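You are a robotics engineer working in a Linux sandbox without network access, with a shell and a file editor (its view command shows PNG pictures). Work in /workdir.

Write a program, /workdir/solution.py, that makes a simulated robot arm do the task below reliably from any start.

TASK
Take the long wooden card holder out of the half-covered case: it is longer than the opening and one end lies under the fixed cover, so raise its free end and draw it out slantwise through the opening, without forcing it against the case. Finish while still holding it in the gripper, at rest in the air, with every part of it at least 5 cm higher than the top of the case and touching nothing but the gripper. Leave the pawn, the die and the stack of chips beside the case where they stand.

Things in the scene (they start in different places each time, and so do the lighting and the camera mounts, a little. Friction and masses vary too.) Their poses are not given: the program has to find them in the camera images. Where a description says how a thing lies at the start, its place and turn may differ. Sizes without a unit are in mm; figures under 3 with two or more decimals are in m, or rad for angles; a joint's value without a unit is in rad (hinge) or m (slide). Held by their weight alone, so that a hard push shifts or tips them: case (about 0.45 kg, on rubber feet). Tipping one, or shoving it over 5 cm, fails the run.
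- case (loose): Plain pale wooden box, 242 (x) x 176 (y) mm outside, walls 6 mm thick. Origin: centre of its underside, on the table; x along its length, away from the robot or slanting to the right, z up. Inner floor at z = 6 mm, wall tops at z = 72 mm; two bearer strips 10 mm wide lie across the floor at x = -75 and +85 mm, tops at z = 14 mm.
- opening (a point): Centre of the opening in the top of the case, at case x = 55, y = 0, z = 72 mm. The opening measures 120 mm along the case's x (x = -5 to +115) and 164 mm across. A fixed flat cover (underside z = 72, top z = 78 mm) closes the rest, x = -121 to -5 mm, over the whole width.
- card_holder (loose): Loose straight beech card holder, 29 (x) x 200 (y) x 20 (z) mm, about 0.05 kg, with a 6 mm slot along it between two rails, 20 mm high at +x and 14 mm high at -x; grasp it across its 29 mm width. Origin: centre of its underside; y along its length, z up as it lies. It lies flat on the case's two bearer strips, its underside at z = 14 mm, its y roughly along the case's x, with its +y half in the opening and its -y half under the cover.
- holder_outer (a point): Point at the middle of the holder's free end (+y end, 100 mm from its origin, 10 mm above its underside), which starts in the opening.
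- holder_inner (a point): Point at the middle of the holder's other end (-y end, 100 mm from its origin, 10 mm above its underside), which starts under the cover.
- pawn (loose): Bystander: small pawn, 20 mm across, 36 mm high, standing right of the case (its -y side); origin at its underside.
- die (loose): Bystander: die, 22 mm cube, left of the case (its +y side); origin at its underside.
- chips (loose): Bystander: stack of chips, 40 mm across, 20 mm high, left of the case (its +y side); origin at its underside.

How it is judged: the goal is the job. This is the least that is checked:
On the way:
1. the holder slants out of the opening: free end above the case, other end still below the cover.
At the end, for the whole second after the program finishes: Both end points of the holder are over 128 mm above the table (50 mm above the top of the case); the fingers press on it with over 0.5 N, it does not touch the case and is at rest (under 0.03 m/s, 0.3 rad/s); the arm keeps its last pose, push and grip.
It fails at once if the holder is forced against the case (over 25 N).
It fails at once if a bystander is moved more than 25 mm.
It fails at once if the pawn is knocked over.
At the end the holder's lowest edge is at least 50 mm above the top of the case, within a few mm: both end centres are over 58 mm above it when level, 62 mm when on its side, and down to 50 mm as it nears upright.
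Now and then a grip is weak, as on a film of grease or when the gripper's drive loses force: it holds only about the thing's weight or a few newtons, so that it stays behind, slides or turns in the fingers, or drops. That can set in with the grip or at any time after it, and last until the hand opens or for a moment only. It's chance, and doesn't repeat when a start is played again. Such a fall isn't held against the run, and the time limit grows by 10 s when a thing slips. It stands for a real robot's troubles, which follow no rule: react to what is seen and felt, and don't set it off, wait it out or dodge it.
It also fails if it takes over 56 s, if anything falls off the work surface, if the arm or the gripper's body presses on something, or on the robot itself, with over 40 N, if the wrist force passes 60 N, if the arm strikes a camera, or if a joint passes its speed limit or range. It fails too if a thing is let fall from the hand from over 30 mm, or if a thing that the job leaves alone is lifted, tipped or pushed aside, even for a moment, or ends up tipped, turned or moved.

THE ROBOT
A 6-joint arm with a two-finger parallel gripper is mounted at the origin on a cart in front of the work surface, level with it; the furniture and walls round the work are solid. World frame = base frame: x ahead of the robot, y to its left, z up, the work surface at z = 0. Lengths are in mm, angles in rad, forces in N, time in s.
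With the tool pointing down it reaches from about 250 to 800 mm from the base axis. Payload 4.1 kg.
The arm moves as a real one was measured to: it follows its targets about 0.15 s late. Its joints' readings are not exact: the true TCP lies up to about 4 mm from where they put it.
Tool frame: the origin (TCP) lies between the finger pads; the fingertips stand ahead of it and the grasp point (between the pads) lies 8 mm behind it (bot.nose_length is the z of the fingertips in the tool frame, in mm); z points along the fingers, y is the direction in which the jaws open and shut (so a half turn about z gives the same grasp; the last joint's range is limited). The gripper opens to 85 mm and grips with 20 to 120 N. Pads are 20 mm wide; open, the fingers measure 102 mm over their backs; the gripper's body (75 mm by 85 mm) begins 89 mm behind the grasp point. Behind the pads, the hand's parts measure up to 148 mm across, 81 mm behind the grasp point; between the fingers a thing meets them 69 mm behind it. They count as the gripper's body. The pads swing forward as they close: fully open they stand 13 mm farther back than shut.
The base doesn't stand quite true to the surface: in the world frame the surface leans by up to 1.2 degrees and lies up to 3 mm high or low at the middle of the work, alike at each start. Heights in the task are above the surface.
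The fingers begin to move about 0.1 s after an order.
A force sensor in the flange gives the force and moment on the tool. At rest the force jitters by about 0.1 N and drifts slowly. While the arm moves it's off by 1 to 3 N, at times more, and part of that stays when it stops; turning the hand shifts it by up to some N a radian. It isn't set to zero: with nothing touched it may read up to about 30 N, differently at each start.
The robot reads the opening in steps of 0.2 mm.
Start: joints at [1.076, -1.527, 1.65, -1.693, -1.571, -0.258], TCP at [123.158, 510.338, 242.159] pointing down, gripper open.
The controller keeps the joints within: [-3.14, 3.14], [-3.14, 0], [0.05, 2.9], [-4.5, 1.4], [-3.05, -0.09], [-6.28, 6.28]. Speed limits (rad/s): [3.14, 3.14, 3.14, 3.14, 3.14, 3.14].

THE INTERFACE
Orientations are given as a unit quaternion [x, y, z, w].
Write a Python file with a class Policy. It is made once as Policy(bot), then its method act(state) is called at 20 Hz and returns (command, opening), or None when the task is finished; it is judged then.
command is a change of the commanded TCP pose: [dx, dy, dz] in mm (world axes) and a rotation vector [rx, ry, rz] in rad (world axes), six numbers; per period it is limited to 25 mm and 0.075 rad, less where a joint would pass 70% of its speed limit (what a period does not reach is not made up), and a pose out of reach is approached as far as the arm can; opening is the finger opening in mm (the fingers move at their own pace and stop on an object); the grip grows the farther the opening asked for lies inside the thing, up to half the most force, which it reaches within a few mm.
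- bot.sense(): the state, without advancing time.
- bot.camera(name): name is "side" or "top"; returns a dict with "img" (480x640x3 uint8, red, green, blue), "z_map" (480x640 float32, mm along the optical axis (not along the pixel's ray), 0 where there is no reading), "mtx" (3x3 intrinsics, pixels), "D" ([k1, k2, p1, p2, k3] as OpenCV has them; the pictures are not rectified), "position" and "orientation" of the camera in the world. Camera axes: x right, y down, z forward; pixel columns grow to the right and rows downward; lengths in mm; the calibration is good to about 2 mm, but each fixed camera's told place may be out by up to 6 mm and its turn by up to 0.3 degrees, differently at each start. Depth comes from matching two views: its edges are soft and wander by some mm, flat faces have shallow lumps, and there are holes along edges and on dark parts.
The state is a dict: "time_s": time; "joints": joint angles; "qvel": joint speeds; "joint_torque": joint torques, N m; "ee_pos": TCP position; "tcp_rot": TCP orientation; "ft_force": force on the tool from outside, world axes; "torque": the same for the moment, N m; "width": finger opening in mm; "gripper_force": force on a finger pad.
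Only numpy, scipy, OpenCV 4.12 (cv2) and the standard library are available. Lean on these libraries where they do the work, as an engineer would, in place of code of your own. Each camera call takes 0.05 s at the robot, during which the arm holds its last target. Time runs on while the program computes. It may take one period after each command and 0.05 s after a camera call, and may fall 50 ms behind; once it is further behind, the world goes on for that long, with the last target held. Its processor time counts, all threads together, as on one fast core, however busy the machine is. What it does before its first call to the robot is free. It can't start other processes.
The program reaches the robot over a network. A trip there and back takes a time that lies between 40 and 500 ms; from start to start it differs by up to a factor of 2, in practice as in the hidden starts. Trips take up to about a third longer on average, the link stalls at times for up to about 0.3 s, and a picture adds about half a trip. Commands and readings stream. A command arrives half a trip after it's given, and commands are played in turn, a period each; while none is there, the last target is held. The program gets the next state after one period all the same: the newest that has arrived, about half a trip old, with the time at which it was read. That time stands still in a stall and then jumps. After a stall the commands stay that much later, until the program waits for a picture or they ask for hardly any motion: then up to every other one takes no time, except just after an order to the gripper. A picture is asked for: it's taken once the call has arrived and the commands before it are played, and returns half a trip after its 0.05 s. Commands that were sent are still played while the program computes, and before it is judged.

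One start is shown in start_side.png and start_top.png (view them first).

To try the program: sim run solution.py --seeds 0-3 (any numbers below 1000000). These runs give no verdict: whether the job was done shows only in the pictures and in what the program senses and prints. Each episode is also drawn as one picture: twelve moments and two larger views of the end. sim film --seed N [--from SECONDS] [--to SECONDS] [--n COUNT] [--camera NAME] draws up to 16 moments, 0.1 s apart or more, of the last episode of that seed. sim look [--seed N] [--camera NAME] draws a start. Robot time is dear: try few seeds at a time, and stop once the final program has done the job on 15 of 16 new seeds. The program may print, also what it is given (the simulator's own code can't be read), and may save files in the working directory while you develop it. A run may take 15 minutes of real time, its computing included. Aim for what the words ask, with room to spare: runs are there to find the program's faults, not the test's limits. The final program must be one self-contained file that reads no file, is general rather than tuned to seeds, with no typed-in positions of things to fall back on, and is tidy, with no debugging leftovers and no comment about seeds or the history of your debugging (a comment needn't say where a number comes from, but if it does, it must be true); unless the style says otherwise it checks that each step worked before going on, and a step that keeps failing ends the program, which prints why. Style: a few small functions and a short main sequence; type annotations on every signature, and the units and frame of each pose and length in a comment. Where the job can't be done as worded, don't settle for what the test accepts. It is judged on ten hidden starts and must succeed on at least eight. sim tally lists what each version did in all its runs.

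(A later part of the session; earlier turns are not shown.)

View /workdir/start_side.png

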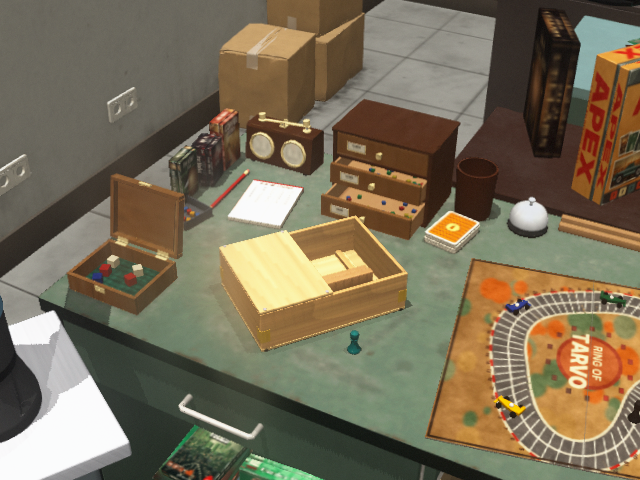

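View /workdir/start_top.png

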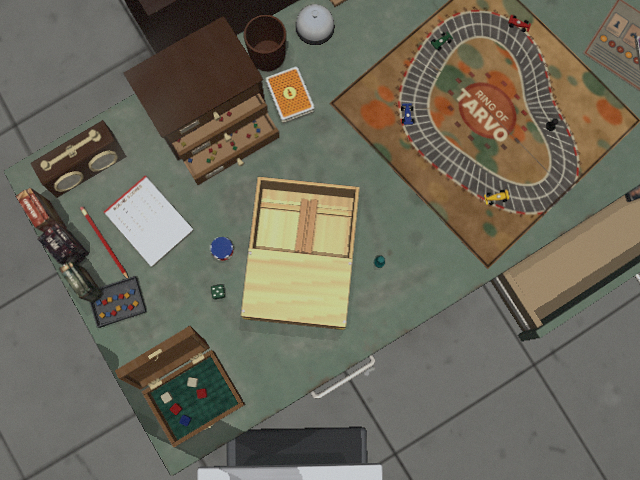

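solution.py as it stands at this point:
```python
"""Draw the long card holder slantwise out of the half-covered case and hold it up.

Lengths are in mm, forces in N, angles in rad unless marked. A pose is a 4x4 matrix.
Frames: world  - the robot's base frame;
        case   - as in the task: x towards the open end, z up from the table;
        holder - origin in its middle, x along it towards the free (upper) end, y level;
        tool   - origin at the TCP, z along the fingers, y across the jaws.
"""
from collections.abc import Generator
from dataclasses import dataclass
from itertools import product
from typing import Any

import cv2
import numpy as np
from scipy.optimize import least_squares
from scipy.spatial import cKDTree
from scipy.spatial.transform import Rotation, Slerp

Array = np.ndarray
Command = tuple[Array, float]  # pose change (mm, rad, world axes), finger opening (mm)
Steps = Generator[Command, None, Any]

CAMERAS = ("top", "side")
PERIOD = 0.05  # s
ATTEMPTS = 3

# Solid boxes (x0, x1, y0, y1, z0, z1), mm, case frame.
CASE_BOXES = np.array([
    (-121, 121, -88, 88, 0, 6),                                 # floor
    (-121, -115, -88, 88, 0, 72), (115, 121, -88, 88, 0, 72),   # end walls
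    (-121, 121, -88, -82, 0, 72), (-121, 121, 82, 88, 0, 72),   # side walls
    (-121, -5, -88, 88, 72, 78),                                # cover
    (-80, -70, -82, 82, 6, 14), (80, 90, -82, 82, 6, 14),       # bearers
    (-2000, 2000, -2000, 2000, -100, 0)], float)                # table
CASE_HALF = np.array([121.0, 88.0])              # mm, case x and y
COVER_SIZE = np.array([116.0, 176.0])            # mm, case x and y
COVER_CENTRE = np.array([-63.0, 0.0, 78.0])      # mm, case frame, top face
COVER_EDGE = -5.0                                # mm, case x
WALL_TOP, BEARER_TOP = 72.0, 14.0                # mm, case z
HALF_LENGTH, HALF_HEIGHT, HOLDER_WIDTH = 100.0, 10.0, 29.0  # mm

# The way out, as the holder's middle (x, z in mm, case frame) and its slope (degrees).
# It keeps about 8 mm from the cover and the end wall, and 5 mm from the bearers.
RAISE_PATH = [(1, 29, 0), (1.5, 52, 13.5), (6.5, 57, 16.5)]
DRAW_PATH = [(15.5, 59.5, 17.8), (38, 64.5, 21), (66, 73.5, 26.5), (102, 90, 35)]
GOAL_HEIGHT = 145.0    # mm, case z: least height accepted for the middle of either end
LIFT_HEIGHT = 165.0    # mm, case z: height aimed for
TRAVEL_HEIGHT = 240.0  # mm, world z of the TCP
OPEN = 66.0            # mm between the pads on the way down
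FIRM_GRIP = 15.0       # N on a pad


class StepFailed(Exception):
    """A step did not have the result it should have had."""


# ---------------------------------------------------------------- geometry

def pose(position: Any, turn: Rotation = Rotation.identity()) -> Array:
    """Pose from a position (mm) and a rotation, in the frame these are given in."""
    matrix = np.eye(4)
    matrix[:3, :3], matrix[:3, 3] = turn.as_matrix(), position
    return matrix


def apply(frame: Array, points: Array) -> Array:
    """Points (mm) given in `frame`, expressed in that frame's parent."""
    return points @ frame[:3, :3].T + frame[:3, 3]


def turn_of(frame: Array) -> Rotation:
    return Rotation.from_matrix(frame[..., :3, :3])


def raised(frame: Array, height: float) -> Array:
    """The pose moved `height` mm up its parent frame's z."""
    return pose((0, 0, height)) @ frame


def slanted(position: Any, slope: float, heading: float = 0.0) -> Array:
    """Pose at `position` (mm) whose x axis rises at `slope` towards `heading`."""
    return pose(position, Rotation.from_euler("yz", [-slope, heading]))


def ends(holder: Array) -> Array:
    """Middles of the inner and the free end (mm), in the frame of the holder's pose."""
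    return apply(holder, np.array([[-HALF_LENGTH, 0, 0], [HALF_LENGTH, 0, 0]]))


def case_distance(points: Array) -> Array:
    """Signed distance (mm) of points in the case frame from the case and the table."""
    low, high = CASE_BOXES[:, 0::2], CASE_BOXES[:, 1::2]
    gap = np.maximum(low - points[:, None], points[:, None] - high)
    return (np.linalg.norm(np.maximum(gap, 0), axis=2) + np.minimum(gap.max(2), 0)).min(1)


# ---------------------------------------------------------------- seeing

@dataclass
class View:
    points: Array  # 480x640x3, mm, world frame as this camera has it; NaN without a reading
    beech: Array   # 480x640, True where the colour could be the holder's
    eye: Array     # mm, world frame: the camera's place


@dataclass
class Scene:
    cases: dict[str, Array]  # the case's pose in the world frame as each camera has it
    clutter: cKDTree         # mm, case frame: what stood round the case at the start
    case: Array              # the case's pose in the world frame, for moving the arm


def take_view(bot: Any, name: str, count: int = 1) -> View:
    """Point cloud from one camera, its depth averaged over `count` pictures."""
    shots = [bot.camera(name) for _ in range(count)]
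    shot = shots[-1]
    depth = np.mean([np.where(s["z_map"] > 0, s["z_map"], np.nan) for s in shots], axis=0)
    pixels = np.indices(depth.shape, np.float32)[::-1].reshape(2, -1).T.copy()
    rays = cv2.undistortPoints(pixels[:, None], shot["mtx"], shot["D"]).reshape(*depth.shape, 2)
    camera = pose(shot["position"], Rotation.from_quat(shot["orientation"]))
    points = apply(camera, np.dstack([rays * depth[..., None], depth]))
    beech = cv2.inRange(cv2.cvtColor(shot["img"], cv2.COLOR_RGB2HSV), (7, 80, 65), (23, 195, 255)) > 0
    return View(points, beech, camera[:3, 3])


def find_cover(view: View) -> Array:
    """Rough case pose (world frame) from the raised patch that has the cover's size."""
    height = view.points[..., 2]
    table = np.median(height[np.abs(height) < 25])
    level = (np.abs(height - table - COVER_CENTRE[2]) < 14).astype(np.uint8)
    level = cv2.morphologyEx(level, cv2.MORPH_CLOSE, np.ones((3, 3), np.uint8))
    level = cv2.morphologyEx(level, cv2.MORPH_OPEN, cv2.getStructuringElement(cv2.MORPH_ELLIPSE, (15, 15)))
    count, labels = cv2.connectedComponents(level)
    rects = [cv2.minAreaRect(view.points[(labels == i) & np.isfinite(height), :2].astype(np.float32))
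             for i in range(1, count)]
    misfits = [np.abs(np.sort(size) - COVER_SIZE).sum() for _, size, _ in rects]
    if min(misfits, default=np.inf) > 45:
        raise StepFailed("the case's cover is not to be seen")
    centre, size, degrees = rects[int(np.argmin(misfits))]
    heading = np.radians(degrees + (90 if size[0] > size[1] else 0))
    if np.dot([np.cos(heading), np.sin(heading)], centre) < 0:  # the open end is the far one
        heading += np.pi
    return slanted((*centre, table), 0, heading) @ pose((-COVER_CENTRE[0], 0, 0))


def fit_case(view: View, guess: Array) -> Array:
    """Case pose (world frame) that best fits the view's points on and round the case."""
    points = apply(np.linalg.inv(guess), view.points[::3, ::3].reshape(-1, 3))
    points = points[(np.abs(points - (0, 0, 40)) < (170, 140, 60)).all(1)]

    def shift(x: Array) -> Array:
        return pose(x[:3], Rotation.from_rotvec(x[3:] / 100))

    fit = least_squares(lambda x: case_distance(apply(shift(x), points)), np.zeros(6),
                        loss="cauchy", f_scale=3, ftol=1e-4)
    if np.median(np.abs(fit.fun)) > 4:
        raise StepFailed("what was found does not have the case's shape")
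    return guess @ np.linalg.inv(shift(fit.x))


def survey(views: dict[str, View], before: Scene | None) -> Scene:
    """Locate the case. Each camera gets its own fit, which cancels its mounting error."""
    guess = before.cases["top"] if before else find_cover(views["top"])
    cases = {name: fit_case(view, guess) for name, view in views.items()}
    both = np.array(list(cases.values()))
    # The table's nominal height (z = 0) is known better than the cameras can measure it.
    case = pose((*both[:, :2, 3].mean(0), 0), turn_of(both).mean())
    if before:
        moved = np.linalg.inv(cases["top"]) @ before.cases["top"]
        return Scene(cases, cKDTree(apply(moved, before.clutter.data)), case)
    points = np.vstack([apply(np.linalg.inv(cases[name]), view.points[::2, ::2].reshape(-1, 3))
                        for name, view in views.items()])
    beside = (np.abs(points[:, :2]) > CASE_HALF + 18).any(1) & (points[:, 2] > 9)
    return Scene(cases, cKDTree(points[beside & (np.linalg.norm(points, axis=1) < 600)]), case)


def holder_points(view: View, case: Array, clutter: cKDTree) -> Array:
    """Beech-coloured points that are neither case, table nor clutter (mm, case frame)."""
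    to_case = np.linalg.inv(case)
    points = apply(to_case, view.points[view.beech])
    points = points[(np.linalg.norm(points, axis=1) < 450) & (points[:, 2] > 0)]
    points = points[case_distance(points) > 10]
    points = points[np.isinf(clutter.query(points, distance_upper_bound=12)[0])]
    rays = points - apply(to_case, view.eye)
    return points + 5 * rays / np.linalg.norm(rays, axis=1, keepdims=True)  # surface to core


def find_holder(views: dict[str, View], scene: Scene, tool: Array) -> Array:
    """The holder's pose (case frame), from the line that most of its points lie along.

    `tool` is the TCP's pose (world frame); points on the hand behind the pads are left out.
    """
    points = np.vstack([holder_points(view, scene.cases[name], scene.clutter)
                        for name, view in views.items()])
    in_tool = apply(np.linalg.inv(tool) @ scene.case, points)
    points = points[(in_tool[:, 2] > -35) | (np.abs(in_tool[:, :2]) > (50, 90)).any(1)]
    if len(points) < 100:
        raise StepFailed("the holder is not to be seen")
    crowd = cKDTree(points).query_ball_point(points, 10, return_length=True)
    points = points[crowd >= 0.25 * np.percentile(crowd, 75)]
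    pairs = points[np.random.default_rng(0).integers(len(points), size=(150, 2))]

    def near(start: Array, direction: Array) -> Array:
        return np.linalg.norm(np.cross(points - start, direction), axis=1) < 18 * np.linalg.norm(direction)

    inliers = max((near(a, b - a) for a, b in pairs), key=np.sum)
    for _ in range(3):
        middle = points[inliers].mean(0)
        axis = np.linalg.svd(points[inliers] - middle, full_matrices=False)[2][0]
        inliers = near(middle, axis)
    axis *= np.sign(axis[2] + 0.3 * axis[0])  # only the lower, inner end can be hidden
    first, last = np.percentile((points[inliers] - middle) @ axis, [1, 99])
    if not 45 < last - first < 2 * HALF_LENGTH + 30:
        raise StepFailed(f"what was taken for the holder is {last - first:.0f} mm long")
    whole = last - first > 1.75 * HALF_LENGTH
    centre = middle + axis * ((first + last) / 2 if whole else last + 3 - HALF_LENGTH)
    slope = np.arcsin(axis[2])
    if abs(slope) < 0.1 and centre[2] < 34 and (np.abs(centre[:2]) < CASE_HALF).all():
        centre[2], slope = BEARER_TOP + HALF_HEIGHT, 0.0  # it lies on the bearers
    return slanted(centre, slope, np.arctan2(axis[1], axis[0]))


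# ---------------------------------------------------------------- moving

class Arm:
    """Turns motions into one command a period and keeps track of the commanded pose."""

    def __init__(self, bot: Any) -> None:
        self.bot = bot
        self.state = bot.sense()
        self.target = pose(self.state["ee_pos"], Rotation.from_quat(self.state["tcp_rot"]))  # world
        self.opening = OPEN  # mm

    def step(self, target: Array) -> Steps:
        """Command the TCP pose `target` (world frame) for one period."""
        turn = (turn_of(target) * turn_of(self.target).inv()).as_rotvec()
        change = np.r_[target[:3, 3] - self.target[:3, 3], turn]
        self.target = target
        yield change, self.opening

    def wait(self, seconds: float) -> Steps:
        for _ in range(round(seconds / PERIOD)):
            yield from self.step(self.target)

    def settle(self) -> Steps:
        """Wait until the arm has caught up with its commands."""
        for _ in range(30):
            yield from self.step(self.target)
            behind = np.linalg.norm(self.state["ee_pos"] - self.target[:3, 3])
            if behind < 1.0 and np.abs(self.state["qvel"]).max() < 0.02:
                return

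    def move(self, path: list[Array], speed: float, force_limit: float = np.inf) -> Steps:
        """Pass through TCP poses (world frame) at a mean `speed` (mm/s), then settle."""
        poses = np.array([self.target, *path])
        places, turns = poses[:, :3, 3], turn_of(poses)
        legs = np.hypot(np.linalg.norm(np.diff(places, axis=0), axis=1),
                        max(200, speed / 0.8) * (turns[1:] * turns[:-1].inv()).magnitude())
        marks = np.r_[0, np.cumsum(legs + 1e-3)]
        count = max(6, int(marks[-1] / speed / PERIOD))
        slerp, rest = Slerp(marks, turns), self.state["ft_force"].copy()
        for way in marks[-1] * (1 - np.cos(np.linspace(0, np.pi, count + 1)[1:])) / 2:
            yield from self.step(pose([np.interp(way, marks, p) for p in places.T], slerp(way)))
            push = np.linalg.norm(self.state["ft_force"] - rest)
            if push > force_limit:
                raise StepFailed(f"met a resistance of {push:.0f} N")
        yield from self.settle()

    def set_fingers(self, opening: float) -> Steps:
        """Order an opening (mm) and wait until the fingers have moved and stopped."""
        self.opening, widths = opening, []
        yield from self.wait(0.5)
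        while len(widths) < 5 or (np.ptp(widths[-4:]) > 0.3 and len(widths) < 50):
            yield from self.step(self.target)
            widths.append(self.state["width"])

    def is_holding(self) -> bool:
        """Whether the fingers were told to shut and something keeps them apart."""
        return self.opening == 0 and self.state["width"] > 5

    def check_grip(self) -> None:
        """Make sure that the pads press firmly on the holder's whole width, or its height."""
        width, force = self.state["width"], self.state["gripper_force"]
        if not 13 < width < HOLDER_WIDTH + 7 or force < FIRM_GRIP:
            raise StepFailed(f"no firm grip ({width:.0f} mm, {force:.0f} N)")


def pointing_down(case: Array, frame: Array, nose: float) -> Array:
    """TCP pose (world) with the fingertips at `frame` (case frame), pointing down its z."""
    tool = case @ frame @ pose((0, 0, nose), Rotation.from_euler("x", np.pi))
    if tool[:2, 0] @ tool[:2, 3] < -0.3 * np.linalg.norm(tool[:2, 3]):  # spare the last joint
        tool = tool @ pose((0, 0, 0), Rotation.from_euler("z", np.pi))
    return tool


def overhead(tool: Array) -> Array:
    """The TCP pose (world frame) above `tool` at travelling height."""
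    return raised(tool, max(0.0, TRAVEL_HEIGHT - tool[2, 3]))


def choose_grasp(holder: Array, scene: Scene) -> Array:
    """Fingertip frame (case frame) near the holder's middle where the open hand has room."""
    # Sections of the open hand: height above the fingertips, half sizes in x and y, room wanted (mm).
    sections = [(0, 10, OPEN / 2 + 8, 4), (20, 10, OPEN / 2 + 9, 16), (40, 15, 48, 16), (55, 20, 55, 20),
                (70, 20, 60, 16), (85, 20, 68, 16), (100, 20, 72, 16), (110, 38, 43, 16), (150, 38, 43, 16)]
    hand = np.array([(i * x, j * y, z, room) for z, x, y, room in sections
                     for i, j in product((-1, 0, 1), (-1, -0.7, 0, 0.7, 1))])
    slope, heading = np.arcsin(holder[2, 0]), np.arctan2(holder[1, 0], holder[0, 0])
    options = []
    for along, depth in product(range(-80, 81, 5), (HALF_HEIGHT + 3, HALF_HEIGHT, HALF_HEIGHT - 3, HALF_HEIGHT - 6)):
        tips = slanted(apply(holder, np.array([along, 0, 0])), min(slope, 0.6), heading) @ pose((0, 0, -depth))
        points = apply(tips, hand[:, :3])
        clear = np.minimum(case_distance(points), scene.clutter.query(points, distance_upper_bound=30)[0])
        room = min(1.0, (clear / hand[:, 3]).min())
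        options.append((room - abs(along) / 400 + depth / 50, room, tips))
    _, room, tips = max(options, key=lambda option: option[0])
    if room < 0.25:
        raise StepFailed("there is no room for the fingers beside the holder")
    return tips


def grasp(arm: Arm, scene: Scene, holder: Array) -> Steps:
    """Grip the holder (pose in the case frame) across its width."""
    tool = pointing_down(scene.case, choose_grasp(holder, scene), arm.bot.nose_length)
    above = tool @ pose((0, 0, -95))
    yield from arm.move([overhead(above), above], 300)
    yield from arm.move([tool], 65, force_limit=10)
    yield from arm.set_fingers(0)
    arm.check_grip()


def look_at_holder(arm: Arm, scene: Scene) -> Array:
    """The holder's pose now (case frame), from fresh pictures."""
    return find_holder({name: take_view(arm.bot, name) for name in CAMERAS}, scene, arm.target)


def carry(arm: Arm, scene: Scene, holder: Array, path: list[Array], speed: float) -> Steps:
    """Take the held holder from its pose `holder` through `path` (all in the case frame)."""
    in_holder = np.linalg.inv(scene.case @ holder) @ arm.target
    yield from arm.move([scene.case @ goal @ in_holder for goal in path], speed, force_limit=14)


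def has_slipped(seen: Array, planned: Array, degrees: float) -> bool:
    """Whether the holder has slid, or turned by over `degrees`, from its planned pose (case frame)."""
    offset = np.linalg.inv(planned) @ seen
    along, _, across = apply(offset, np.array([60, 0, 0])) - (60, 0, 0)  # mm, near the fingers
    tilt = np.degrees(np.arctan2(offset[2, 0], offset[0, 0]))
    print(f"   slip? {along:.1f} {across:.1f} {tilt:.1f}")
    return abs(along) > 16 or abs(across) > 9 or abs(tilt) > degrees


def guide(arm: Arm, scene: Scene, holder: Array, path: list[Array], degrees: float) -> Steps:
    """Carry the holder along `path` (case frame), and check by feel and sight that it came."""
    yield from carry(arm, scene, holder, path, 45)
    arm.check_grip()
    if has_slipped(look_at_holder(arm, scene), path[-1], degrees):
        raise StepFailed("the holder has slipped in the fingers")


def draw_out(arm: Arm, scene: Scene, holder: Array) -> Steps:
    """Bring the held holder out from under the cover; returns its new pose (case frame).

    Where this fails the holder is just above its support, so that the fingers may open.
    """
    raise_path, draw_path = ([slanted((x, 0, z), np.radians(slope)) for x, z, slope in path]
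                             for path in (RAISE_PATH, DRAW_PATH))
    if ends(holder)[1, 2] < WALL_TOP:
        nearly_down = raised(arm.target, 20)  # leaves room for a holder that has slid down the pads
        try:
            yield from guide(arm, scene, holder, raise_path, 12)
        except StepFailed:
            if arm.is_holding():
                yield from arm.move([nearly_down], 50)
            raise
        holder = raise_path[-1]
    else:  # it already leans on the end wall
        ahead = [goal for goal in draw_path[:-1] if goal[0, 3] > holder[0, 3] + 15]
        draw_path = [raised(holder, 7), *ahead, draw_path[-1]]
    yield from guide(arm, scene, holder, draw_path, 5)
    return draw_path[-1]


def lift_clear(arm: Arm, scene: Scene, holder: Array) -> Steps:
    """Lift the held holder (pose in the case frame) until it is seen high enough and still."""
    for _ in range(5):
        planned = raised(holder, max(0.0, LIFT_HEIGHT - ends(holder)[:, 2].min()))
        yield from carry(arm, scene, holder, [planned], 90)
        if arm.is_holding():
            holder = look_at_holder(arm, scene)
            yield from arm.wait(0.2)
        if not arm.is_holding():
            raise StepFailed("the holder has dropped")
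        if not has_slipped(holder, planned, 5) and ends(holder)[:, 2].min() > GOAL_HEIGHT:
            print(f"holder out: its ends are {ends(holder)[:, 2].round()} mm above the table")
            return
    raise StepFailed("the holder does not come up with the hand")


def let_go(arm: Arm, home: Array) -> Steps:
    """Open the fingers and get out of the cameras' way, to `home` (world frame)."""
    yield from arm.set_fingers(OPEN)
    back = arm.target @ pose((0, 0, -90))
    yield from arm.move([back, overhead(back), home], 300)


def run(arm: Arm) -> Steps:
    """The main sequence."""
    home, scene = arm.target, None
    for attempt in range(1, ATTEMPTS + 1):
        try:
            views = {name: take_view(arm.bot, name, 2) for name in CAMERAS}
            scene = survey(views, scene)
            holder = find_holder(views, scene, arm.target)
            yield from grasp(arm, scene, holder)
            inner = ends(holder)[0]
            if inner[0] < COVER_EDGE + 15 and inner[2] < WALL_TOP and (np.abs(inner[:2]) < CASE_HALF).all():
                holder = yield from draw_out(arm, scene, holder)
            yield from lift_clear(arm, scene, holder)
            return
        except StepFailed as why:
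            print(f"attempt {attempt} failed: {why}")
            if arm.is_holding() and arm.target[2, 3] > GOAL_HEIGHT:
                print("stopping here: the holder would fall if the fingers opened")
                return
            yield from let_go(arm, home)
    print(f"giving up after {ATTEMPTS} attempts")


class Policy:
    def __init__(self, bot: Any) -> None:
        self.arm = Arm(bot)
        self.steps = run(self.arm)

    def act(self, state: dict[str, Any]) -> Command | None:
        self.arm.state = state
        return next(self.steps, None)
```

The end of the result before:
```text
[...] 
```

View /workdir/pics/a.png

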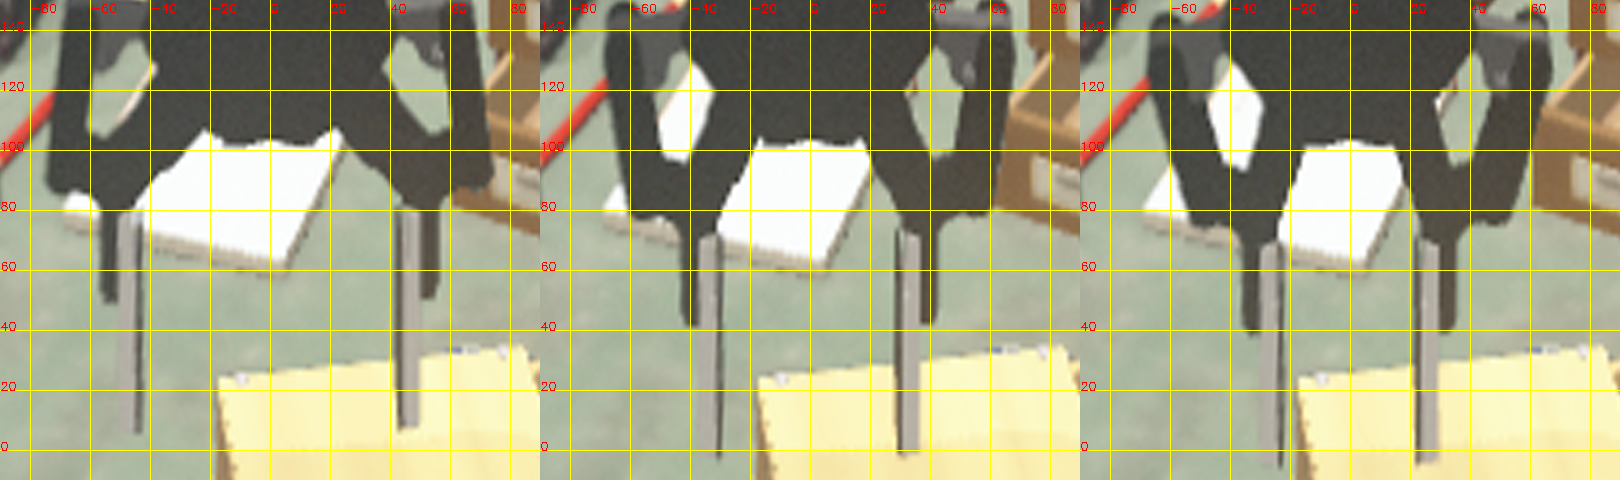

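```bash
cd /workdir; cat > solution.py <<'E'
"""Draw the long card holder slantwise out of the half-covered case and hold it up.

Lengths are in mm, forces in N, angles in rad unless marked. A pose is a 4x4 matrix.
Frames: world  - the robot's base frame;
        case   - as in the task: x towards the open end, z up from the table;
        holder - origin in its middle, x along it towards the free (upper) end, y level;
        tool   - origin at the TCP, z along the fingers, y across the jaws.
"""
from collections.abc import Generator
from dataclasses import dataclass
from itertools import product
from typing import Any

import cv2
import numpy as np
from numpy.typing import ArrayLike
from scipy.optimize import least_squares
from scipy.spatial import cKDTree
from scipy.spatial.transform import Rotation, Slerp

Array = np.ndarray
Command = tuple[Array, float]  # pose change (mm and rad, world axes), finger opening (mm)
Steps = Generator[Command, None, Any]

CAMERAS = ("top", "side")
PERIOD = 0.05  # s
ATTEMPTS = 4

# The case and the table as solid boxes (x0, x1, y0, y1, z0, z1), mm, case frame.
CASE_BOXES = np.array([
    (-121, 121, -88, 88, 0, 6),                                 # floor
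    (-121, -115, -88, 88, 0, 72), (115, 121, -88, 88, 0, 72),   # end walls
    (-121, 121, -88, -82, 0, 72), (-121, 121, 82, 88, 0, 72),   # side walls
    (-121, -5, -88, 88, 72, 78),                                # cover
    (-80, -70, -82, 82, 6, 14), (80, 90, -82, 82, 6, 14),       # bearers
    (-2000, 2000, -2000, 2000, -100, 0)], float)                # table
CASE_HALF = np.array([121.0, 88.0])                 # mm, along case x and y
COVER_SIZE = np.array([116.0, 176.0])               # mm, along case x and y
COVER_CENTRE = np.array([-63.0, 0.0, 78.0])         # mm, case frame, on its top face
COVER_EDGE = -5.0                                   # mm, case x
BEARER_EDGES = np.array([-70.0, 80.0])              # mm, case x of the edges that face each other
FLOOR_TOP, BEARER_TOP, WALL_TOP = 6.0, 14.0, 72.0   # mm, case z
HALF_LENGTH, HALF_HEIGHT, HOLDER_WIDTH = 100.0, 10.0, 29.0  # mm, the holder

# The way out, as the holder's middle (x and z in mm, case frame) and its slope (degrees).
# It keeps about 8 mm from the cover and the end wall, and 5 mm from the bearers.
RAISE_PATH = [(1, 29, 0), (1.5, 52, 13.5), (6.5, 57, 16.5)]
DRAW_PATH = [(15.5, 59.5, 17.8), (38, 64.5, 21), (66, 73.5, 26.5), (102, 90, 35)]
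GOAL_HEIGHT = 145.0    # mm, case z: least height accepted for the middle of either end
LIFT_HEIGHT = 162.0    # mm, case z: height aimed for
TRAVEL_HEIGHT = 240.0  # mm, world z of the TCP
OPEN = 62.0            # mm between the pads on the way down
FIRM_GRIP = 15.0       # N on a pad

# Sections of the open hand, mm: distance behind the fingertips, half sizes along tool x and y,
# and the room wanted round them.
HAND_SECTIONS = [(0, 10, OPEN / 2 + 8, 4), (20, 10, OPEN / 2 + 8, 16), (40, 10, OPEN / 2 + 14, 16),
                 (62, 10, OPEN / 2 + 14, 24), (80, 20, OPEN / 2 + 32, 16), (108, 38, 43, 16),
                 (108, 20, 70, 16), (150, 38, 70, 16)]


class StepFailed(Exception):
    """A step did not have the result it should have had."""


# ---------------------------------------------------------------- geometry

def pose(position: ArrayLike, turn: Rotation = Rotation.identity()) -> Array:
    """Pose from a position (mm) and a rotation, in the frame these are given in."""
    matrix = np.eye(4)
    matrix[:3, :3], matrix[:3, 3] = turn.as_matrix(), position
    return matrix


def apply(frame: Array, points: Array) -> Array:
    """Points (mm) given in `frame`, expressed in that frame's parent."""
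    return points @ frame[:3, :3].T + frame[:3, 3]


def turn_of(frames: Array) -> Rotation:
    """The rotation of one pose or of several."""
    return Rotation.from_matrix(frames[..., :3, :3])


def raised(frame: Array, height: float) -> Array:
    """The pose moved `height` mm up its parent frame's z."""
    return pose((0, 0, height)) @ frame


def slanted(position: ArrayLike, slope: float, heading: float = 0.0) -> Array:
    """Pose at `position` (mm, parent frame) whose x axis rises at `slope` towards `heading`."""
    return pose(position, Rotation.from_euler("yz", [-slope, heading]))


def bearings(axis: Array) -> tuple[float, float]:
    """Slope and heading of a unit vector."""
    return np.arcsin(axis[2]), np.arctan2(axis[1], axis[0])


def ends(holder: Array) -> Array:
    """Middles of the inner and the free end (mm), in the frame that the holder's pose is in."""
    return apply(holder, np.array([[-HALF_LENGTH, 0, 0], [HALF_LENGTH, 0, 0]]))


def in_case(point: Array) -> bool:
    """Whether a point (mm, case frame) lies between the case's walls."""
    return bool((np.abs(point[:2]) < CASE_HALF).all() and point[2] < WALL_TOP)


def case_distance(points: Array) -> Array:
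    """Signed distance (mm) of points in the case frame from the case and the table."""
    low, high = CASE_BOXES[:, 0::2], CASE_BOXES[:, 1::2]
    gap = np.maximum(low - points[:, None], points[:, None] - high)
    return (np.linalg.norm(np.maximum(gap, 0), axis=2) + np.minimum(gap.max(2), 0)).min(1)


# ---------------------------------------------------------------- seeing

@dataclass
class View:
    points: Array  # 480x640x3, mm, world frame as this camera has it; NaN without a reading
    beech: Array   # 480x640, True where the colour could be the holder's
    eye: Array     # mm, world frame: the camera's place


@dataclass
class Scene:
    cases: dict[str, Array]  # the case's pose (mm, world frame) as each camera has it
    clutter: cKDTree         # mm, case frame: what stood round the case at the start
    case: Array              # the case's pose (mm, world frame) that the arm moves by


def take_view(bot: Any, name: str, count: int = 1) -> View:
    """Point cloud from one camera, its depth averaged over `count` pictures."""
    shots = [bot.camera(name) for _ in range(count)]
    shot = shots[-1]
    depth = np.mean([np.where(s["z_map"] > 0, s["z_map"], np.nan) for s in shots], axis=0)
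    pixels = np.indices(depth.shape, np.float32)[::-1].reshape(2, -1).T.copy()
    rays = cv2.undistortPoints(pixels[:, None], shot["mtx"], shot["D"]).reshape(*depth.shape, 2)
    camera = pose(shot["position"], Rotation.from_quat(shot["orientation"]))
    points = apply(camera, np.dstack([rays * depth[..., None], depth]))
    beech = cv2.inRange(cv2.cvtColor(shot["img"], cv2.COLOR_RGB2HSV), (7, 80, 65), (23, 195, 255))
    return View(points, beech > 0, camera[:3, 3])


def find_cover(view: View) -> Array:
    """Rough case pose (mm, world frame) from the raised patch that has the cover's size."""
    height = view.points[..., 2]
    table = np.median(height[np.abs(height) < 25])
    level = (np.abs(height - table - COVER_CENTRE[2]) < 14).astype(np.uint8)
    level = cv2.morphologyEx(level, cv2.MORPH_CLOSE, np.ones((3, 3), np.uint8))
    level = cv2.morphologyEx(level, cv2.MORPH_OPEN, cv2.getStructuringElement(cv2.MORPH_ELLIPSE, (15, 15)))
    count, labels = cv2.connectedComponents(level)
    rects = [cv2.minAreaRect(view.points[(labels == i) & np.isfinite(height), :2].astype(np.float32))
             for i in range(1, count)]
    misfits = [np.abs(np.sort(size) - COVER_SIZE).sum() for _, size, _ in rects]
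    if min(misfits, default=np.inf) > 45:
        raise StepFailed("the case's cover is not to be seen")
    centre, size, degrees = rects[int(np.argmin(misfits))]
    heading = np.radians(degrees + (90 if size[0] > size[1] else 0))
    if np.dot([np.cos(heading), np.sin(heading)], centre) < 0:  # the open end is the far one
        heading += np.pi
    return slanted((*centre, table), 0, heading) @ pose((-COVER_CENTRE[0], 0, 0))


def fit_case(view: View, guess: Array) -> Array:
    """Case pose (mm, world frame) near `guess` that best fits the points on and round the case."""
    points = apply(np.linalg.inv(guess), view.points[::3, ::3].reshape(-1, 3))
    points = points[(np.abs(points - (0, 0, 40)) < (170, 140, 60)).all(1)]

    def shift(x: Array) -> Array:
        return pose(x[:3], Rotation.from_rotvec(x[3:] / 100))

    fit = least_squares(lambda x: case_distance(apply(shift(x), points)), np.zeros(6),
                        loss="cauchy", f_scale=3, ftol=1e-4)
    if np.median(np.abs(fit.fun)) > 4:
        raise StepFailed("what was found does not have the case's shape")
    return guess @ np.linalg.inv(shift(fit.x))


def survey(views: dict[str, View], before: Scene | None) -> Scene:
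    """Locate the case. Each camera gets its own fit, which cancels its mounting error."""
    guess = before.cases["top"] if before else find_cover(views["top"])
    cases = {name: fit_case(view, guess) for name, view in views.items()}
    both = np.array(list(cases.values()))
    # The table's nominal height (z = 0) is known better than the cameras can measure it.
    case = pose((*both[:, :2, 3].mean(0), 0), turn_of(both).mean())
    if before:
        moved = np.linalg.inv(cases["top"]) @ before.cases["top"]
        return Scene(cases, cKDTree(apply(moved, before.clutter.data)), case)
    points = np.vstack([apply(np.linalg.inv(cases[name]), view.points[::2, ::2].reshape(-1, 3))
                        for name, view in views.items()])
    beside = (np.abs(points[:, :2]) > CASE_HALF + 18).any(1) & (points[:, 2] > 9)
    return Scene(cases, cKDTree(points[beside & (np.linalg.norm(points, axis=1) < 600)]), case)


def holder_points(view: View, case: Array, clutter: cKDTree) -> Array:
    """Beech-coloured points that are neither case, table nor clutter (mm, case frame)."""
    to_case = np.linalg.inv(case)
    points = apply(to_case, view.points[view.beech])
    points = points[(np.linalg.norm(points, axis=1) < 450) & (points[:, 2] > 0)]
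    points = points[case_distance(points) > 10]
    points = points[np.isinf(clutter.query(points, distance_upper_bound=12)[0])]
    rays = points - apply(to_case, view.eye)
    return points + 5 * rays / np.linalg.norm(rays, axis=1, keepdims=True)  # from surface to core


def fit_bar(points: Array) -> Array:
    """Holder pose (mm, case frame) from the line that most of the points lie along."""
    crowd = cKDTree(points).query_ball_point(points, 10, return_length=True)
    points = points[crowd >= 0.25 * np.percentile(crowd, 75)]  # smeared depth edges are sparse

    def near(start: Array, direction: Array) -> Array:
        return np.linalg.norm(np.cross(points - start, direction), axis=1) < 18 * np.linalg.norm(direction)

    pairs = points[np.random.default_rng(0).integers(len(points), size=(150, 2))]
    inliers = max((near(a, b - a) for a, b in pairs), key=np.sum)
    for _ in range(3):
        middle = points[inliers].mean(0)
        axis = np.linalg.svd(points[inliers] - middle, full_matrices=False)[2][0]
        inliers = near(middle, axis)
    axis *= np.sign(axis[2] + 0.3 * axis[0])  # the end that can be hidden is the lower, inner one
    first, last = np.percentile((points[inliers] - middle) @ axis, [1, 99])
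    if not 45 < last - first < 2 * HALF_LENGTH + 30:
        raise StepFailed(f"what was taken for the holder is {last - first:.0f} mm long")
    whole = last - first > 1.75 * HALF_LENGTH
    along = (first + last) / 2 if whole else last + 3 - HALF_LENGTH  # depth rounds an end off by some mm
    return slanted(middle + along * axis, *bearings(axis))


def find_holder(views: dict[str, View], scene: Scene, tool: Array) -> Array:
    """The holder's pose (mm, case frame). The hand at the TCP pose `tool` (world frame) is left out."""
    points = np.vstack([holder_points(view, scene.cases[name], scene.clutter)
                        for name, view in views.items()])
    in_tool = apply(np.linalg.inv(tool) @ scene.case, points)
    points = points[(in_tool[:, 2] > -35) | (np.abs(in_tool[:, :2]) > (50, 90)).any(1)]
    if len(points) < 100:
        raise StepFailed("the holder is not to be seen")
    holder = fit_bar(points)
    inner, free = tips = ends(holder)
    if in_case(free) and tips[:, 2].max() < 45:  # it lies in the case: its supports give its height
        borne = (inner[0] < BEARER_EDGES[0], free[0] > BEARER_EDGES[1])
        tips[:, 2] = np.where(borne, BEARER_TOP, FLOOR_TOP) + HALF_HEIGHT
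        return slanted(tips.mean(0), *bearings((tips[1] - tips[0]) / (2 * HALF_LENGTH)))
    return holder


# ---------------------------------------------------------------- moving

class Arm:
    """Turns motions into one command a period and keeps track of the commanded pose."""

    def __init__(self, bot: Any) -> None:
        self.bot = bot
        self.state = bot.sense()
        self.target = self.reported()  # commanded TCP pose, mm, world frame
        self.opening = OPEN            # commanded finger opening, mm

    def reported(self) -> Array:
        """The TCP pose (mm, world frame) in the newest state."""
        return pose(self.state["ee_pos"], Rotation.from_quat(self.state["tcp_rot"]))

    def step(self, target: Array) -> Steps:
        """Command the TCP pose `target` (mm, world frame) for one period."""
        turn = (turn_of(target) * turn_of(self.target).inv()).as_rotvec()
        change = np.r_[target[:3, 3] - self.target[:3, 3], turn]
        self.target = target
        yield change, self.opening

    def settle(self) -> Steps:
        """Wait until the arm has caught up with its commands."""
        for _ in range(40):
            yield from self.step(self.target)
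            behind = np.linalg.norm(self.state["ee_pos"] - self.target[:3, 3])
            if behind < 1.0 and np.abs(self.state["qvel"]).max() < 0.02:
                return
        if behind > 4:
            self.target = self.reported()
            raise StepFailed(f"the arm stopped {behind:.0f} mm short")

    def move(self, path: list[Array], speed: float, force_limit: float = np.inf) -> Steps:
        """Pass through TCP poses (mm, world frame) at a mean `speed` (mm/s), then settle."""
        poses = np.array([self.target, *path])
        places, turns = poses[:, :3, 3], turn_of(poses)
        lever = max(200, speed / 0.8)  # mm of way that a radian of turn counts for
        legs = np.hypot(np.linalg.norm(np.diff(places, axis=0), axis=1),
                        lever * (turns[1:] * turns[:-1].inv()).magnitude())
        marks = np.r_[0, np.cumsum(legs + 1e-3)]
        count = max(6, int(marks[-1] / speed / PERIOD))
        slerp, rest = Slerp(marks, turns), self.state["ft_force"].copy()
        for way in marks[-1] * ((1 - np.cos(np.linspace(0, np.pi, count + 1)[1:])) / 2):
            yield from self.step(pose([np.interp(way, marks, p) for p in places.T], slerp(way)))
            push = np.linalg.norm(self.state["ft_force"] - rest)
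            if push > force_limit:
                raise StepFailed(f"met a resistance of {push:.0f} N")
        yield from self.settle()

    def set_fingers(self, opening: float) -> Steps:
        """Order an opening (mm) and wait until the fingers have moved and come to rest."""
        self.opening = opening
        start = width = self.state["width"]
        for _ in range(50):
            yield from self.step(self.target)
            if abs(self.state["width"] - width) > 0.5 or abs(width - start) < 2:
                width, since = self.state["width"], self.state["time_s"]
            elif self.state["time_s"] - since > 0.2:
                return

    def is_holding(self) -> bool:
        """Whether the fingers were told to shut and something keeps them apart."""
        return self.opening == 0 and self.state["width"] > 5

    def grips_firmly(self) -> bool:
        """Whether the pads press hard on something as thick as the holder, upright or on its side."""
        return 13 < self.state["width"] < HOLDER_WIDTH + 7 and self.state["gripper_force"] > FIRM_GRIP

    def check_grip(self) -> None:
        if not self.grips_firmly():
            raise StepFailed(f"no firm grip ({self.state['width']:.0f} mm, {self.state['gripper_force']:.0f} N)")


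def overhead(tool: Array) -> Array:
    """The TCP pose (mm, world frame) above `tool` at travelling height."""
    return raised(tool, max(0.0, TRAVEL_HEIGHT - tool[2, 3]))


def choose_grasp(holder: Array, scene: Scene) -> Array:
    """Fingertip frame (mm, case frame, z up the fingers) near the holder's middle, with room for the hand."""
    hand = np.array([(i * x, j * y, z, room) for z, x, y, room in HAND_SECTIONS
                     for i, j in product((-1, 0, 1), (-1, -0.7, 0, 0.7, 1))])
    slope, heading = bearings(holder[:3, 0])
    options = []
    for along, depth in product(range(-80, 81, 5), (13, 10, 7, 4)):  # mm from the holder's middle
        tips = slanted(apply(holder, np.array([along, 0, 0])), min(slope, 0.6), heading) @ pose((0, 0, -depth))
        points = apply(tips, hand[:, :3])
        clear = np.minimum(case_distance(points), scene.clutter.query(points, distance_upper_bound=30)[0])
        room = min(1.0, (clear / hand[:, 3]).min())
        options.append((room - abs(along) / 400 + depth / 50, room, tips))
    _, room, tips = max(options, key=lambda option: option[0])
    if room < 0.25:
        raise StepFailed("there is no room for the fingers beside the holder")
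    return tips


def grasp(arm: Arm, scene: Scene, holder: Array) -> Steps:
    """Grip the holder (pose in mm, case frame) across its width."""
    fingers_down = pose((0, 0, arm.bot.nose_length), Rotation.from_euler("x", np.pi))
    tool = scene.case @ choose_grasp(holder, scene) @ fingers_down  # world frame
    if tool[:2, 0] @ tool[:2, 3] < 0:  # of the two like grasps, take the one that turns the wrist less
        tool = tool @ pose((0, 0, 0), Rotation.from_euler("z", np.pi))
    above = tool @ pose((0, 0, -95))
    yield from arm.move([overhead(above), above], 300)
    yield from arm.move([tool], 65, force_limit=10)
    yield from arm.set_fingers(0)
    if arm.is_holding() and not arm.grips_firmly():
        print("the grip is weak: gripping again")
        yield from arm.set_fingers(OPEN)
        yield from arm.set_fingers(0)
    arm.check_grip()


def look_at_holder(arm: Arm, scene: Scene) -> Array:
    """The holder's pose now (mm, case frame), from fresh pictures."""
    return find_holder({name: take_view(arm.bot, name) for name in CAMERAS}, scene, arm.target)


def has_slipped(seen: Array, planned: Array, degrees: float) -> bool:
    """Whether the holder has slid, or turned by over `degrees`, from its planned pose (mm, case frame)."""
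    offset = np.linalg.inv(planned) @ seen
    spot = np.array([60.0, 0, 0])  # mm, holder frame: on the part that is always in sight
    along, _, across = apply(offset, spot) - spot
    tilt = np.degrees(np.arctan2(offset[2, 0], offset[0, 0]))
    return abs(along) > 16 or abs(across) > 9 or abs(tilt) > degrees


def carry(arm: Arm, scene: Scene, holder: Array, path: list[Array], speed: float) -> Steps:
    """Take the held holder from its pose `holder` through `path` (mm, case frame) at `speed` (mm/s)."""
    in_holder = np.linalg.inv(scene.case @ holder) @ arm.target
    yield from arm.move([scene.case @ goal @ in_holder for goal in path], speed, force_limit=17)


def guide(arm: Arm, scene: Scene, holder: Array, path: list[Array], degrees: float) -> Steps:
    """Carry the holder slowly along `path` (mm, case frame), then check by feel and sight that it came."""
    yield from carry(arm, scene, holder, path, 45)
    arm.check_grip()
    if has_slipped(look_at_holder(arm, scene), path[-1], degrees):
        raise StepFailed("the holder has slipped in the fingers")
    yield from arm.settle()
    arm.check_grip()


def draw_out(arm: Arm, scene: Scene, holder: Array) -> Steps:
    """Bring the held holder out from under the cover; returns its new pose (mm, case frame).

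    Where this fails the holder is left just above its support, so that the fingers may open.
    """
    raise_path, draw_path = ([slanted((x, 0, z), np.radians(slope)) for x, z, slope in path]
                             for path in (RAISE_PATH, DRAW_PATH))
    if in_case(ends(holder)[1]):
        nearly_down = raised(arm.target, 20)  # leaves room for a holder that has slid down the pads
        afloat = slanted((*holder[:2, 3], raise_path[0][2, 3]), 0, bearings(holder[:3, 0])[1])
        try:
            yield from guide(arm, scene, holder, [afloat, *raise_path], 12)
        except StepFailed:
            if arm.is_holding():
                yield from arm.move([nearly_down], 50)
            raise
        holder = raise_path[-1]
    else:  # it already leans on the end wall
        ahead = [goal for goal in draw_path[:-1] if goal[0, 3] > holder[0, 3] + 15]
        draw_path = [raised(holder, 7), *ahead, draw_path[-1]]
    yield from guide(arm, scene, holder, draw_path, 5)
    return draw_path[-1]


def lift_clear(arm: Arm, scene: Scene, holder: Array) -> Steps:
    """Lift the held holder (pose in mm, case frame) until it is seen high enough and still."""
    was_still = False
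    for _ in range(6):
        planned = raised(holder, max(0.0, LIFT_HEIGHT - ends(holder)[:, 2].min()))
        yield from carry(arm, scene, holder, [planned], 90)
        if arm.is_holding():
            holder = look_at_holder(arm, scene)
            yield from arm.settle()
        if not arm.is_holding():
            raise StepFailed("the holder has dropped")
        still = not has_slipped(holder, planned, 5) and ends(holder)[:, 2].min() > GOAL_HEIGHT
        if still and (arm.grips_firmly() or was_still):  # a weak grip needs a second look
            print(f"done: the ends are {ends(holder)[:, 2].round()} mm above the table, "
                  f"the pads press with {arm.state['gripper_force']:.0f} N")
            return
        was_still = still
    raise StepFailed("the holder does not come up with the hand")


def let_go(arm: Arm, home: Array) -> Steps:
    """Open the fingers and get out of the cameras' way, to the TCP pose `home` (mm, world frame)."""
    if arm.opening != OPEN:
        yield from arm.set_fingers(OPEN)
    back = arm.target @ pose((0, 0, -90))
    yield from arm.move([back, overhead(back), home], 300)


def run(arm: Arm) -> Steps:
    """The main sequence: find, grip, draw out, lift; after a failed step, start again from looking."""
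    home, scene = arm.target, None
    for attempt in range(1, ATTEMPTS + 1):
        try:
            if not np.allclose(arm.target, home):
                yield from let_go(arm, home)
            views = {name: take_view(arm.bot, name, 2) for name in CAMERAS}
            scene = survey(views, scene)
            holder = find_holder(views, scene, arm.target)
            yield from grasp(arm, scene, holder)
            inner = ends(holder)[0]
            if in_case(inner) and inner[0] < COVER_EDGE + 20:
                holder = yield from draw_out(arm, scene, holder)
            yield from lift_clear(arm, scene, holder)
            return
        except StepFailed as why:
            print(f"attempt {attempt} failed: {why}")
            if arm.is_holding() and arm.target[2, 3] > GOAL_HEIGHT:
                print("stopping here: the holder would fall if the fingers opened")
                return
    print(f"giving up after {ATTEMPTS} attempts")


class Policy:
    def __init__(self, bot: Any) -> None:
        self.arm = Arm(bot)
        self.steps = run(self.arm)

    def act(self, state: dict[str, Any]) -> Command | None:
        self.arm.state = state
        return next(self.steps, None)
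E
cat >> dev/hook.py <<'E'
_cg=choose_grasp
def choose_grasp(h,sc):
    g=_cg(h,sc);print('   grasp',g[:3,3]);return g
_hs=has_slipped
def has_slipped(a,b,d):
    o=np.linalg.inv(b)@a;print('   slip?',apply(o,np.array([60,0,0]))-(60,0,0),'%.1f'%np.degrees(np.arctan2(o[2,0],o[0,0])));return _hs(a,b,d)
E
sed -i 's/STOP=55/STOP=64/' dev/hook.py
mk(){ (cat solution.py dev/hook.py dev/fault.py; echo "ZT,DUR,OP,GREASE=$2") > dev/$1.py; }
mk f3 "205,.6,45,0"; sim run dev/f3.py --seeds 11-14
```

```text
seed 11: ran (42.1 s, 1.39 s of it while the program computed)
  peaks (forces smoothed over 0.04 s; joint_speed as a share of its limit): {'wrist_N': 9.18, 'joint_speed': 0.24}
  printed:
    t=0.0 holder [-106.6   10.9   24.    93.2    3.3   24. ] casez 0.0 w 85.4 f 0.0
       grasp [33.3  5.6 11. ]
    the grip is weak: gripping again
    t=13.0 holder [-84.5  -9.   25.4 107.8  -0.9  79.8] casez 0.0 w 23.8 f 65.3
       slip? [ 3.6 -2.5 -6.4] -0.7
    t=16.9 holder [ 26.9  -8.2  29.2 190.8   2.  143.3] casez 0.0 w 23.8 f 65.3
       slip? [ 3.4 -0.  -7.2] -0.2
    FAULT at 18.5333
    t=19.5 holder [-64.4 -13.6  13.7 122.6  -6.4  84.2] casez 0.0 w 45.0 f 0.0
    attempt 1 failed: the holder has dropped
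    t=25.6 holder [-65.5 -11.7  13.5 121.7  -3.4  83.7] casez 0.0 w 61.9 f 0.0
       grasp [46.7 -6.7 41.7]
    t=37.2 holder [ 19.   -1.4  32.7 184.6  -2.9 144.9] casez 0.0 w 25.0 f 59.4
       slip? [-0.9 -2.6 -1.8] -0.9
    t=39.8 holder [ 19.8  -0.4 164.2 186.4  -3.7 274.9] casez 0.0 w 25.0 f 59.4
       slip? [ 1.  -3.1 -1.9] -1.4
    done: the ends are [164. 275.] mm above the table, the pads press with 59 N
    /workdir/data/r1799220133885294253.pkl
seed 12: ran (53.02 s, 1.68 s of it while the program computed)
  peaks (forces smoothed over 0.04 s; joint_speed as a share of its limit): {'wrist_N': 8.4, 'joint_speed': 0.35}
  printed:
    t=0.0 holder [-105.7   11.    24.    93.3   -8.5   24. ] casez 0.0 w 85.4 f 0.0
       grasp [33.6 -2.7 11. ]
    t=10.1 holder [-85.8 -19.2  42.7 109.    8.5  78.8] casez 0.0 w 25.0 f 59.3
       slip? [ 5.  3. -4.] -6.0
    t=13.7 holder [ 26.6  -9.4  34.9 191.3   8.1 146.9] casez 0.0 w 25.0 f 59.4
       slip? [ 6.   4.6 -4.1] -0.8
    FAULT at 15.2833
    t=16.1 holder [-56.4 -52.5  17.4 119.1  21.5  78.5] casez 0.0 w 45.0 f 0.0
    attempt 1 failed: the holder has dropped
    t=21.5 holder [-58.4 -37.6  17.  122.1  22.   79.3] casez 0.0 w 61.9 f 0.0
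       grasp [53.7 -0.6 42. ]
    t=32.5 holder [ 21.1  -2.1  20.5 184.6   6.4 135.4] casez 0.0 w 23.5 f 63.9
       slip? [ -6.3   4.7 -10.2] 0.1
    attempt 2 failed: the holder has slipped in the fingers
    t=38.0 holder [-59.8   3.   10.9 126.8   0.7  82.9] casez 0.0 w 61.9 f 0.0
       grasp [47.5  1.7 38.4]
    t=48.4 holder [ 23.   -2.8  38.  188.5   7.5 149.9] casez 0.0 w 25.1 f 60.1
       slip? [5.2 5.4 0.1] -1.0
    t=50.9 holder [ 19.4  -2.2 170.8 187.3   6.2 279.1] casez 0.0 w 25.1 f 60.1
       slip? [4.2 4.5 1.5] -2.2
    done: the ends are [171. 279.] mm above the table, the pads press with 60 N
    /workdir/data/r1799220146897091187.pkl
seed 13: ran (36.52 s, 1.22 s of it while the program computed)
  peaks (forces smoothed over 0.04 s; joint_speed as a share of its limit): {'wrist_N': 9.93, 'joint_speed': 0.34}
  printed:
    t=0.0 holder [-94.3   5.4  24.  105.6  12.3  24. ] casez 0.0 w 85.4 f 0.0
       grasp [30.7  9.7 11. ]
    t=9.9 holder [-90.9 -13.3  41.7 105.3   3.3  76.8] casez 0.0 w 24.8 f 60.2
       slip? [ 0.7  0.  -4.7] -6.4
    t=13.5 holder [ 17.5  -4.1  29.6 185.    2.  138.8] casez 0.0 w 24.8 f 60.2
       slip? [-4.   0.8 -6.3] -1.9
    FAULT at 15.2583
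    t=16.1 holder [-46.6 -16.8  13.1 137.5   4.2  88.3] casez 0.0 w 45.0 f 0.0
    attempt 1 failed: the holder has dropped
    t=21.8 holder [-50.5 -13.4  12.4 134.    5.5  87.1] casez 0.0 w 61.9 f 0.0
       grasp [51.2 -3.  39.6]
    t=32.0 holder [ 21.   -2.7  31.  184.5   2.8 146.2] casez 0.0 w 25.0 f 60.8
       slip? [-0.2  1.7 -1.4] 0.2
    t=34.4 holder [ 22.4  -7.2 167.7 189.3   3.6 277.5] casez 0.0 w 25.0 f 60.8
       slip? [ 4.9  1.4 -1.3] -1.7
    done: the ends are [168. 278.] mm above the table, the pads press with 61 N
    /workdir/data/r1799220125286680548.pkl
seed 14: ran (37.78 s, 1.41 s of it while the program computed)
  peaks (forces smoothed over 0.04 s; joint_speed as a share of its limit): {'wrist_N': 9.6, 'joint_speed': 0.31}
  printed:
    t=0.0 holder [-92.3  -6.   24.  107.6  -0.6  24. ] casez 0.0 w 85.4 f 0.0
       grasp [32.6 -2.7 11. ]
    t=9.4 holder [-92.2  -7.1  53.5 106.2   6.8  75.1] casez 0.0 w 24.8 f 60.2
       slip? [ 1.5  4.  -3.8] -10.3
    t=13.0 holder [ 19.6   4.6  34.8 188.6   4.6 141.7] casez 0.0 w 24.8 f 60.2
       slip? [ 0.6  4.6 -5.5] -2.7
    FAULT at 14.6333
    t=15.4 holder [-51.9  38.8  16.2 125.9 -19.   87.3] casez 0.0 w 45.0 f 0.0
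    attempt 1 failed: the holder has dropped
    t=20.6 holder [-47.5  38.1  12.2 129.2 -19.   86.6] casez 0.0 w 61.9 f 0.0
       grasp [58.7  3.8 42.9]
    the grip is weak: gripping again
    t=33.3 holder [ 24.5   4.1  39.8 192.4   6.2 148.5] casez 0.0 w 25.6 f 59.9
       slip? [ 7.6  5.8 -2.5] -2.1
    t=35.7 holder [ 23.2   0.8 168.4 189.7   6.6 278.9] casez 0.0 w 25.6 f 59.9
       slip? [ 6.1  5.4 -0.5] -1.4
    done: the ends are [168. 279.] mm above the table, the pads press with 60 N
    /workdir/data/r1799220129933835070.pkl
seed 11 drawn, picture: /workdir/pics/film_26_11.png
seed 12 drawn, picture: /workdir/pics/film_26_12.png
seed 13 drawn, picture: /workdir/pics/film_26_13.png
seed 14 drawn, picture: /workdir/pics/film_26_14.png
4 run
```

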